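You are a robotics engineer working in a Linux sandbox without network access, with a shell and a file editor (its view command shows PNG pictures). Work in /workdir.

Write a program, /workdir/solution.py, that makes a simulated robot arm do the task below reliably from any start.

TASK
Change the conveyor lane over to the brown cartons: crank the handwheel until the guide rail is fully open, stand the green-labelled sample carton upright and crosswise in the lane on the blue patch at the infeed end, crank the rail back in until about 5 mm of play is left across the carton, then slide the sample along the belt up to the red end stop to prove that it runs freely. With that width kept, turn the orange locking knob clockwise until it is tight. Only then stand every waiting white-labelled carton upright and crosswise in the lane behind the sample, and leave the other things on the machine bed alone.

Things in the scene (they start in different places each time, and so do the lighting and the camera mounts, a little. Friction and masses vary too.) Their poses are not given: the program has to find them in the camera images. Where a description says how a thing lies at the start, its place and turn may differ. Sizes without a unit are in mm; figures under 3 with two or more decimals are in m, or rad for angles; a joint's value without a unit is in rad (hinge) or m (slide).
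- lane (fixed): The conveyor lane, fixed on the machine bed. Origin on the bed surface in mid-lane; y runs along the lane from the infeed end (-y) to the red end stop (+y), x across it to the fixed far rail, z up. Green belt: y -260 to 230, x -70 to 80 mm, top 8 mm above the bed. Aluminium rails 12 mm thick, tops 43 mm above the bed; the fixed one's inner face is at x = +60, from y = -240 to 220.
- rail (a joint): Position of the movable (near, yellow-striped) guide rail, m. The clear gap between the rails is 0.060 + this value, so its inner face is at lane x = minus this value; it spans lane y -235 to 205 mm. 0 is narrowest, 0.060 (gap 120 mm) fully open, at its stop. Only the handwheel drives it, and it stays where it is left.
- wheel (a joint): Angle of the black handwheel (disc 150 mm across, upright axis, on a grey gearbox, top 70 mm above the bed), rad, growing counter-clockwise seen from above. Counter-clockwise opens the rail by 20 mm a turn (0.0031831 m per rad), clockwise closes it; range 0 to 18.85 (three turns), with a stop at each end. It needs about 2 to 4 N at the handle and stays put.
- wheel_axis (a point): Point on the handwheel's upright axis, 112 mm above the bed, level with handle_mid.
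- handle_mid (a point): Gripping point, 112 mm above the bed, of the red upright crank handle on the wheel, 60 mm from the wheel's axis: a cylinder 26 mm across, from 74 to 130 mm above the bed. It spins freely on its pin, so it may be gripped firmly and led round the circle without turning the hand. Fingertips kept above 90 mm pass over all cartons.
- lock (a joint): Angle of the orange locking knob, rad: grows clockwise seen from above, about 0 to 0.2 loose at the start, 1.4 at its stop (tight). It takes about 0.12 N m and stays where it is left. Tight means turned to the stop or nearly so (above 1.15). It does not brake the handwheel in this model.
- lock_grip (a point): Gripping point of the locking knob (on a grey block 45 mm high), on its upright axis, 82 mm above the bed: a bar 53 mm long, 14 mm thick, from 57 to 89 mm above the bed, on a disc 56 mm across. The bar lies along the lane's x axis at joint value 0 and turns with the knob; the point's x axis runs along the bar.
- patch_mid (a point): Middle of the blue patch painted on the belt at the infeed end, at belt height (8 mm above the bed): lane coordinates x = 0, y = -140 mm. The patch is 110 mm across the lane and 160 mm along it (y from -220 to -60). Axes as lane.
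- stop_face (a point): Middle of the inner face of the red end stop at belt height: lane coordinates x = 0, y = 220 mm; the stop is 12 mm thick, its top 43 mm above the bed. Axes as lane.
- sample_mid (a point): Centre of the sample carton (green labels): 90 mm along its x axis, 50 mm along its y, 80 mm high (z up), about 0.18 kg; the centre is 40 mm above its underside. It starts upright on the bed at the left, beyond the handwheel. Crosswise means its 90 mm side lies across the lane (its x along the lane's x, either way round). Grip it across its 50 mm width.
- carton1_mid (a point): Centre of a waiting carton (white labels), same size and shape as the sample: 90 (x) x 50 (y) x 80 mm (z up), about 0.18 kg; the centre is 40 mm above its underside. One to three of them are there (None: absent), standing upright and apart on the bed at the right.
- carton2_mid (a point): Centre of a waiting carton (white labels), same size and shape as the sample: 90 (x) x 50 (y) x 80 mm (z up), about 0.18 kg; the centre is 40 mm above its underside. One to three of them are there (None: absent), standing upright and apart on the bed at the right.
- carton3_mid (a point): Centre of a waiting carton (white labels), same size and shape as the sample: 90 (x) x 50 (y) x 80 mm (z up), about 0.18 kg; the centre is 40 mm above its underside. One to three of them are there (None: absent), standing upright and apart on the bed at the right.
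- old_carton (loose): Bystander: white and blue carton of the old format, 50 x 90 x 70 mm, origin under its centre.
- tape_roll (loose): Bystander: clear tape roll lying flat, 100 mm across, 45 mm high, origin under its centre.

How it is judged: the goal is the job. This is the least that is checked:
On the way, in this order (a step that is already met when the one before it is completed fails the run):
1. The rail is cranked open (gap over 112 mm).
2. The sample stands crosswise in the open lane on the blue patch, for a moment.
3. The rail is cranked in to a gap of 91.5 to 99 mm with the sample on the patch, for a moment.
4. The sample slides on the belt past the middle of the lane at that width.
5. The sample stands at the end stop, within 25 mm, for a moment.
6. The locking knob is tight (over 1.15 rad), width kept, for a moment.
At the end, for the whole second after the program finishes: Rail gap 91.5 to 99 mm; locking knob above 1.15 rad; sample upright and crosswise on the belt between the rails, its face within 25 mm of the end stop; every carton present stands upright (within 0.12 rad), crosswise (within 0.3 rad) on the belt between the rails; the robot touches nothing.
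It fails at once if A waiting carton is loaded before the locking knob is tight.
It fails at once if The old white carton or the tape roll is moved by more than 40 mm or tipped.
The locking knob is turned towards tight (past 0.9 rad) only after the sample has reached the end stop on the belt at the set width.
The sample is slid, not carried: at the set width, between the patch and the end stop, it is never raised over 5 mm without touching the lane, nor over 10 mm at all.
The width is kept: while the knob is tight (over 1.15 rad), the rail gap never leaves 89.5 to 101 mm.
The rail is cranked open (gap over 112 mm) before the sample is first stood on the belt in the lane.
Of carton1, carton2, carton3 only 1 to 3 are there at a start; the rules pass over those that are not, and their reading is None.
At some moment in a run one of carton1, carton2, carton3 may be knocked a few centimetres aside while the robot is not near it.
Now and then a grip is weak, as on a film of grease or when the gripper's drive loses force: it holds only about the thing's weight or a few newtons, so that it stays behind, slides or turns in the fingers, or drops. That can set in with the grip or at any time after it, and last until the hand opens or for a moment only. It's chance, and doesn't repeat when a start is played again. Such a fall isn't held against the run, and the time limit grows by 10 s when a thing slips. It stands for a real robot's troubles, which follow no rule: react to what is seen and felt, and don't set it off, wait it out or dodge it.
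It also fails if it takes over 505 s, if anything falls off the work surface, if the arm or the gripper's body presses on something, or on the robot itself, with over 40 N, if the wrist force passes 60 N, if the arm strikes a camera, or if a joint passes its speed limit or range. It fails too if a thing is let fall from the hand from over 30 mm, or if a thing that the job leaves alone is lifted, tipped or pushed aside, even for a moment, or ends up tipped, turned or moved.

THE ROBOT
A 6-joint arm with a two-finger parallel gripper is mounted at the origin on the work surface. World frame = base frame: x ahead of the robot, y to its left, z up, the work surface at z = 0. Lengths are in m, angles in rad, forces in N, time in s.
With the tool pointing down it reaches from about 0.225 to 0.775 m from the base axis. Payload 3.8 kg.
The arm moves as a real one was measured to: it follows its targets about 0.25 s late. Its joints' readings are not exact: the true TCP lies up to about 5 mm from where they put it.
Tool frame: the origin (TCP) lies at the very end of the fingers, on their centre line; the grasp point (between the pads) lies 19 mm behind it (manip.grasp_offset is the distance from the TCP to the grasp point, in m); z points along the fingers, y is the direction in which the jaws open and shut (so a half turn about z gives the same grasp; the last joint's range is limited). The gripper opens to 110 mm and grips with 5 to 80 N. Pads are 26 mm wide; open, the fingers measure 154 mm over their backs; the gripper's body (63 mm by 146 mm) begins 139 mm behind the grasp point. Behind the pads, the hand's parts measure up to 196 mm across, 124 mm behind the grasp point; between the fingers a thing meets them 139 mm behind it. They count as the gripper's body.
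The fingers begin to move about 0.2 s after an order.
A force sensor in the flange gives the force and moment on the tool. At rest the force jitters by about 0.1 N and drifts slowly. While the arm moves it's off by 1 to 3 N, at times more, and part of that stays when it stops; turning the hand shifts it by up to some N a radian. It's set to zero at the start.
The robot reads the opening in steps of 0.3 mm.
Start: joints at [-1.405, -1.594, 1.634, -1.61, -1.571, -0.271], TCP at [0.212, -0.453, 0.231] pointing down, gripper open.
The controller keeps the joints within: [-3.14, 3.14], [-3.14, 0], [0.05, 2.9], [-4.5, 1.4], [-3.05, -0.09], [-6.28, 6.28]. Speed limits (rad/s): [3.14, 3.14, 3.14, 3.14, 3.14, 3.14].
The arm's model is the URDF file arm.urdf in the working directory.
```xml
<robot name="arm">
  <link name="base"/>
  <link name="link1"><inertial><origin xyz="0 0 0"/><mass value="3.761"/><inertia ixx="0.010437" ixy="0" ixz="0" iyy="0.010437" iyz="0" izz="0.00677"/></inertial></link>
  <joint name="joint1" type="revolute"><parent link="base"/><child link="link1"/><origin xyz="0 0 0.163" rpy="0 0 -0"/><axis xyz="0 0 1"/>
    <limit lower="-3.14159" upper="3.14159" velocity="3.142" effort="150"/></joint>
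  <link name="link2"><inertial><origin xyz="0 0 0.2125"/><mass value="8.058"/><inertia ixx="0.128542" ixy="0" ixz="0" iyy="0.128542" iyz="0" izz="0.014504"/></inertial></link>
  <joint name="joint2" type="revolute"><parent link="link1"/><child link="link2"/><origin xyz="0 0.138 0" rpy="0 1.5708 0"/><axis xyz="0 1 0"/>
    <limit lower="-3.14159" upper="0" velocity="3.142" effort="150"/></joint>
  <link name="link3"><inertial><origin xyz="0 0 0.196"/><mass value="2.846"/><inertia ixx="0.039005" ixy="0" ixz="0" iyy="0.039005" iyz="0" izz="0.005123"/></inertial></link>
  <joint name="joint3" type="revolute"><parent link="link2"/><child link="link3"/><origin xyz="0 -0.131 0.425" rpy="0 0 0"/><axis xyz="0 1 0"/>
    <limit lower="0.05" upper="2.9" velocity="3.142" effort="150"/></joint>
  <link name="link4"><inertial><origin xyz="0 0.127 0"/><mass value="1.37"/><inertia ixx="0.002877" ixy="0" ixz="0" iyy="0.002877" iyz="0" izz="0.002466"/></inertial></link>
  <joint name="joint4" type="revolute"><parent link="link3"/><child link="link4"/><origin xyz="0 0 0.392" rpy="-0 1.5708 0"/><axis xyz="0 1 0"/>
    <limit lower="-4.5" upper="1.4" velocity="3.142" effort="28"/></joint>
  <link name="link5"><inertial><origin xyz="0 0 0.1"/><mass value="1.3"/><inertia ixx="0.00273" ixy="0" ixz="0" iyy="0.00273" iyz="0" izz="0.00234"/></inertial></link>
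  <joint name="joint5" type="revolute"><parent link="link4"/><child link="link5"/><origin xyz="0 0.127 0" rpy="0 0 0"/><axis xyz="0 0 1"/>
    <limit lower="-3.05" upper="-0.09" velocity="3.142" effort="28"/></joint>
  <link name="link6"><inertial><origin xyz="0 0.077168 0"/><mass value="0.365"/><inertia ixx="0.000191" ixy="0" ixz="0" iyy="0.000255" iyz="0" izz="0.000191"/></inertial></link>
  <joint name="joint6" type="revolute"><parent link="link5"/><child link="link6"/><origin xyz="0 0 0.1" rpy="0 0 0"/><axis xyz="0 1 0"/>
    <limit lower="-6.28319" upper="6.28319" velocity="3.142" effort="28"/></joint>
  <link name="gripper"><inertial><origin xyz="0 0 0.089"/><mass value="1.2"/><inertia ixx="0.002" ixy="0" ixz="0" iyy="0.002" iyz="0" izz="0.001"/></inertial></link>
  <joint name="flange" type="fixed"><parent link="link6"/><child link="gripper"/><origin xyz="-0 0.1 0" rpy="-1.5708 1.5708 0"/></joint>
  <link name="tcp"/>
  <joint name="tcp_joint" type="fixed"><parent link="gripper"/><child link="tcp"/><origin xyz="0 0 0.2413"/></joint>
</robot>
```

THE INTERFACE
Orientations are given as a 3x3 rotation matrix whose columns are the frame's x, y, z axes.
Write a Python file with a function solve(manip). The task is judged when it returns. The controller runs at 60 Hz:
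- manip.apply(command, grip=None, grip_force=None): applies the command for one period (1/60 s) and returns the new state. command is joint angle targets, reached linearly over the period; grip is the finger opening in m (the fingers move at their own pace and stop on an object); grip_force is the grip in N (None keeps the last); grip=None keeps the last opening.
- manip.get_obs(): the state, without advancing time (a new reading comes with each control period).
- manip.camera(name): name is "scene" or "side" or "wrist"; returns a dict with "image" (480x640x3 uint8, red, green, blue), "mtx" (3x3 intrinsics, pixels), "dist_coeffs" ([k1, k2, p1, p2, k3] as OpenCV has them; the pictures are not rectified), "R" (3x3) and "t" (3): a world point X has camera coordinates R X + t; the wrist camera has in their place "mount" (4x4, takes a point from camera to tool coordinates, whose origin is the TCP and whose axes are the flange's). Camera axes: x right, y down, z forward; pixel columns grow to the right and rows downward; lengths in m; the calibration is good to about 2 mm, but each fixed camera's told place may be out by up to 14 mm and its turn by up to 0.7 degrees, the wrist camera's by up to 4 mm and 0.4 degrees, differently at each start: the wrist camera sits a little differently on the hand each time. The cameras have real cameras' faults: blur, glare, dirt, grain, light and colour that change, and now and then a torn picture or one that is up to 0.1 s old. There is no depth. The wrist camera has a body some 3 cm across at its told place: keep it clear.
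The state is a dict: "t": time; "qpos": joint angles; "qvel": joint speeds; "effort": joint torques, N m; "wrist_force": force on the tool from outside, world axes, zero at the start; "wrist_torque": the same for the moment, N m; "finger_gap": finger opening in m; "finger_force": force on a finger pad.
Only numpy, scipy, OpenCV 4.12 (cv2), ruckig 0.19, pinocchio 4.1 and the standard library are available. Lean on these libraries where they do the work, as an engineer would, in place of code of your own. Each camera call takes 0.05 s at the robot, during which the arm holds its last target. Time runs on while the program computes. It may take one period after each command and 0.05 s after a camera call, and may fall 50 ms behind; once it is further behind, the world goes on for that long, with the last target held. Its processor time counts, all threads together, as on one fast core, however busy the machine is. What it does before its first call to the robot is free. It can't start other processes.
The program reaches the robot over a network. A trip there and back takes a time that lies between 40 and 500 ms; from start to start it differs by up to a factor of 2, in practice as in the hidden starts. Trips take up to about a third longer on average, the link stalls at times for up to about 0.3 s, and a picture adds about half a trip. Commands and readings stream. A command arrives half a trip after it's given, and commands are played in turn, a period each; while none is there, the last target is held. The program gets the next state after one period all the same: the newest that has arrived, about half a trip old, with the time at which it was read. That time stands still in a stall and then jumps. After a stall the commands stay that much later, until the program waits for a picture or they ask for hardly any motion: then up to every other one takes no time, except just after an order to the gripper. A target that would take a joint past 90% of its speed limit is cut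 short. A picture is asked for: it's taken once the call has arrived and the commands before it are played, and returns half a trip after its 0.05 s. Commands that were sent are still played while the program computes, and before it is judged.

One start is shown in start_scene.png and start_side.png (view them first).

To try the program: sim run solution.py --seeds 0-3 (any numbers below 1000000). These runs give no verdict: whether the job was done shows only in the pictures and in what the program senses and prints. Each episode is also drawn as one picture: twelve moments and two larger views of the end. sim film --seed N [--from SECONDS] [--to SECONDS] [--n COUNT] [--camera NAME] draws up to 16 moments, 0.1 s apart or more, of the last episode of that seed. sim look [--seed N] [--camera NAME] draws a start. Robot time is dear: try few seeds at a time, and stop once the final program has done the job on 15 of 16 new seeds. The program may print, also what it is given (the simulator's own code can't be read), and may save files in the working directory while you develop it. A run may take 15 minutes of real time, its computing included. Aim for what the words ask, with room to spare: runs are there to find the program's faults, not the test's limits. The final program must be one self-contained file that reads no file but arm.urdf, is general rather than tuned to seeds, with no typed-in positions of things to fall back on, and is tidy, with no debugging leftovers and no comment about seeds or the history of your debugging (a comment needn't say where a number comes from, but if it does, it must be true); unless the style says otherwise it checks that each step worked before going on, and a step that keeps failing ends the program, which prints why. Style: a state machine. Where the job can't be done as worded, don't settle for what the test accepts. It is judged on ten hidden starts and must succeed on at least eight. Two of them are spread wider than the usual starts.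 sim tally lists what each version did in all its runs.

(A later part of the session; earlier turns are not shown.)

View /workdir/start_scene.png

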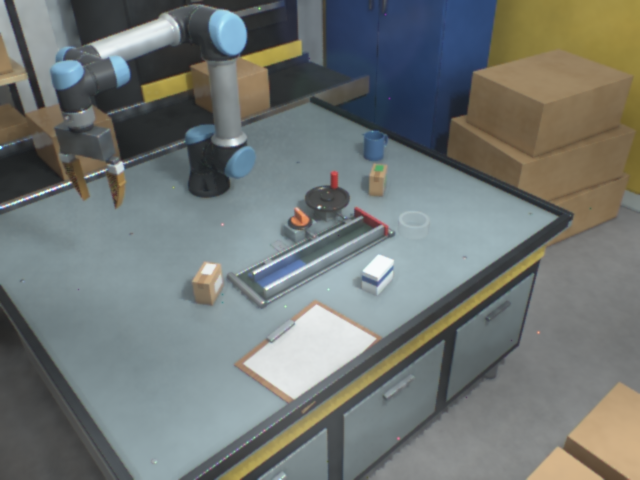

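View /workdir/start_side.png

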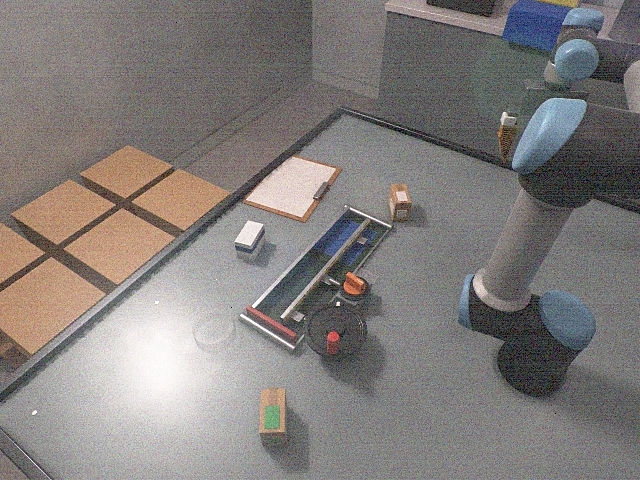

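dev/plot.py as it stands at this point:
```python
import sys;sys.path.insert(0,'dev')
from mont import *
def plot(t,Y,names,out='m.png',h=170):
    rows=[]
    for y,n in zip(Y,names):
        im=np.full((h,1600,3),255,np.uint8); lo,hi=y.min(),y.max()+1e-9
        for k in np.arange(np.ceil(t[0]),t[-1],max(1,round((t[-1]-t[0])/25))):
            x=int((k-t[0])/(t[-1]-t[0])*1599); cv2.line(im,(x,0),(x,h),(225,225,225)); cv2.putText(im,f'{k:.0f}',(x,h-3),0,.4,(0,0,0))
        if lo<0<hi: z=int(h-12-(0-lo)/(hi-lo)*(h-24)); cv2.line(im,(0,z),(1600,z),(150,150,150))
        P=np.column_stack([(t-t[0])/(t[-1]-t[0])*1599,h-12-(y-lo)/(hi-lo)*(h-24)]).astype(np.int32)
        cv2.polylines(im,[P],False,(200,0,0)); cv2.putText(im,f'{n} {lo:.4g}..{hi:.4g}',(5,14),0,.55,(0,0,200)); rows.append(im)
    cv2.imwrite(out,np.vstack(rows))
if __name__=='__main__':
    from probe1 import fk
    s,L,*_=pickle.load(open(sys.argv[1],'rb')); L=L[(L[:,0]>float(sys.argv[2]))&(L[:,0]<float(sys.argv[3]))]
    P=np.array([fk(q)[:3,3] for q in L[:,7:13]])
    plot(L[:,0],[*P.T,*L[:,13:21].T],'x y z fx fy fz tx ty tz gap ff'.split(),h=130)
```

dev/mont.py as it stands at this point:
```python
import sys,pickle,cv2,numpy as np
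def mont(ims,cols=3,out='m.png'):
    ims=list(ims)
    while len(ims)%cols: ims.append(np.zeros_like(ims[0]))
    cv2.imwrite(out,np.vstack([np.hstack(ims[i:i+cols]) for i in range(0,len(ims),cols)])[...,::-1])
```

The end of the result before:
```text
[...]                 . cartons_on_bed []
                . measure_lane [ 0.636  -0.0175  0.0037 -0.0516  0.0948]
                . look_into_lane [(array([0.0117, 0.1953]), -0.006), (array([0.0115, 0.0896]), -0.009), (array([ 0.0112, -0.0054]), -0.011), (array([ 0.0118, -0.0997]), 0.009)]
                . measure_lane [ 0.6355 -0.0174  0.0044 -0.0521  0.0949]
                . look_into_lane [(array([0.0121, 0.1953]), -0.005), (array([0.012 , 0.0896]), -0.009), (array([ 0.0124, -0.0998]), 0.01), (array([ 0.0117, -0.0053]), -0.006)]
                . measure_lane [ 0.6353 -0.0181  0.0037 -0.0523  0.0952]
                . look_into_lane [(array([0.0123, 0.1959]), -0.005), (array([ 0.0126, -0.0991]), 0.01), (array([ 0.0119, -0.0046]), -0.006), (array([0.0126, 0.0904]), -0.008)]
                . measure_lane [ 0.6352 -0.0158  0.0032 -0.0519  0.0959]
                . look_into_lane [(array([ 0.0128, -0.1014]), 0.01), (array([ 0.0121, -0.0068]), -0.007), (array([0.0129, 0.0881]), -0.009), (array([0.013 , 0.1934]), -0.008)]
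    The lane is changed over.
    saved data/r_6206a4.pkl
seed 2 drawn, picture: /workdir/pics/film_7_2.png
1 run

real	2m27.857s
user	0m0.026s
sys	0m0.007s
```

View /workdir/pics/film_7_2.png

```bash
cd /workdir; python3 dev/plot.py data/r_6206a4.pkl 116 192; cp m.png m1.png
cat > dev/shots.py <<'E'
import sys;sys.path.insert(0,'dev')
from mont import *
s=pickle.load(open(sys.argv[1],'rb'))[0]; a,b=float(sys.argv[2]),float(sys.argv[3]); ims=[]
for i,c in enumerate(s):
    if a<=c['t_']<=b:
        im=c['image'][:400].copy(); cv2.putText(im,f"{i} t={c['t_']:.0f}",(5,390),0,.8,(255,255,0),2); ims.append(im)
mont(ims[:16],4 if len(ims)>9 else 3)
E
python3 dev/shots.py data/r_6206a4.pkl 63 192
```

View /workdir/m1.png

View /workdir/m.png

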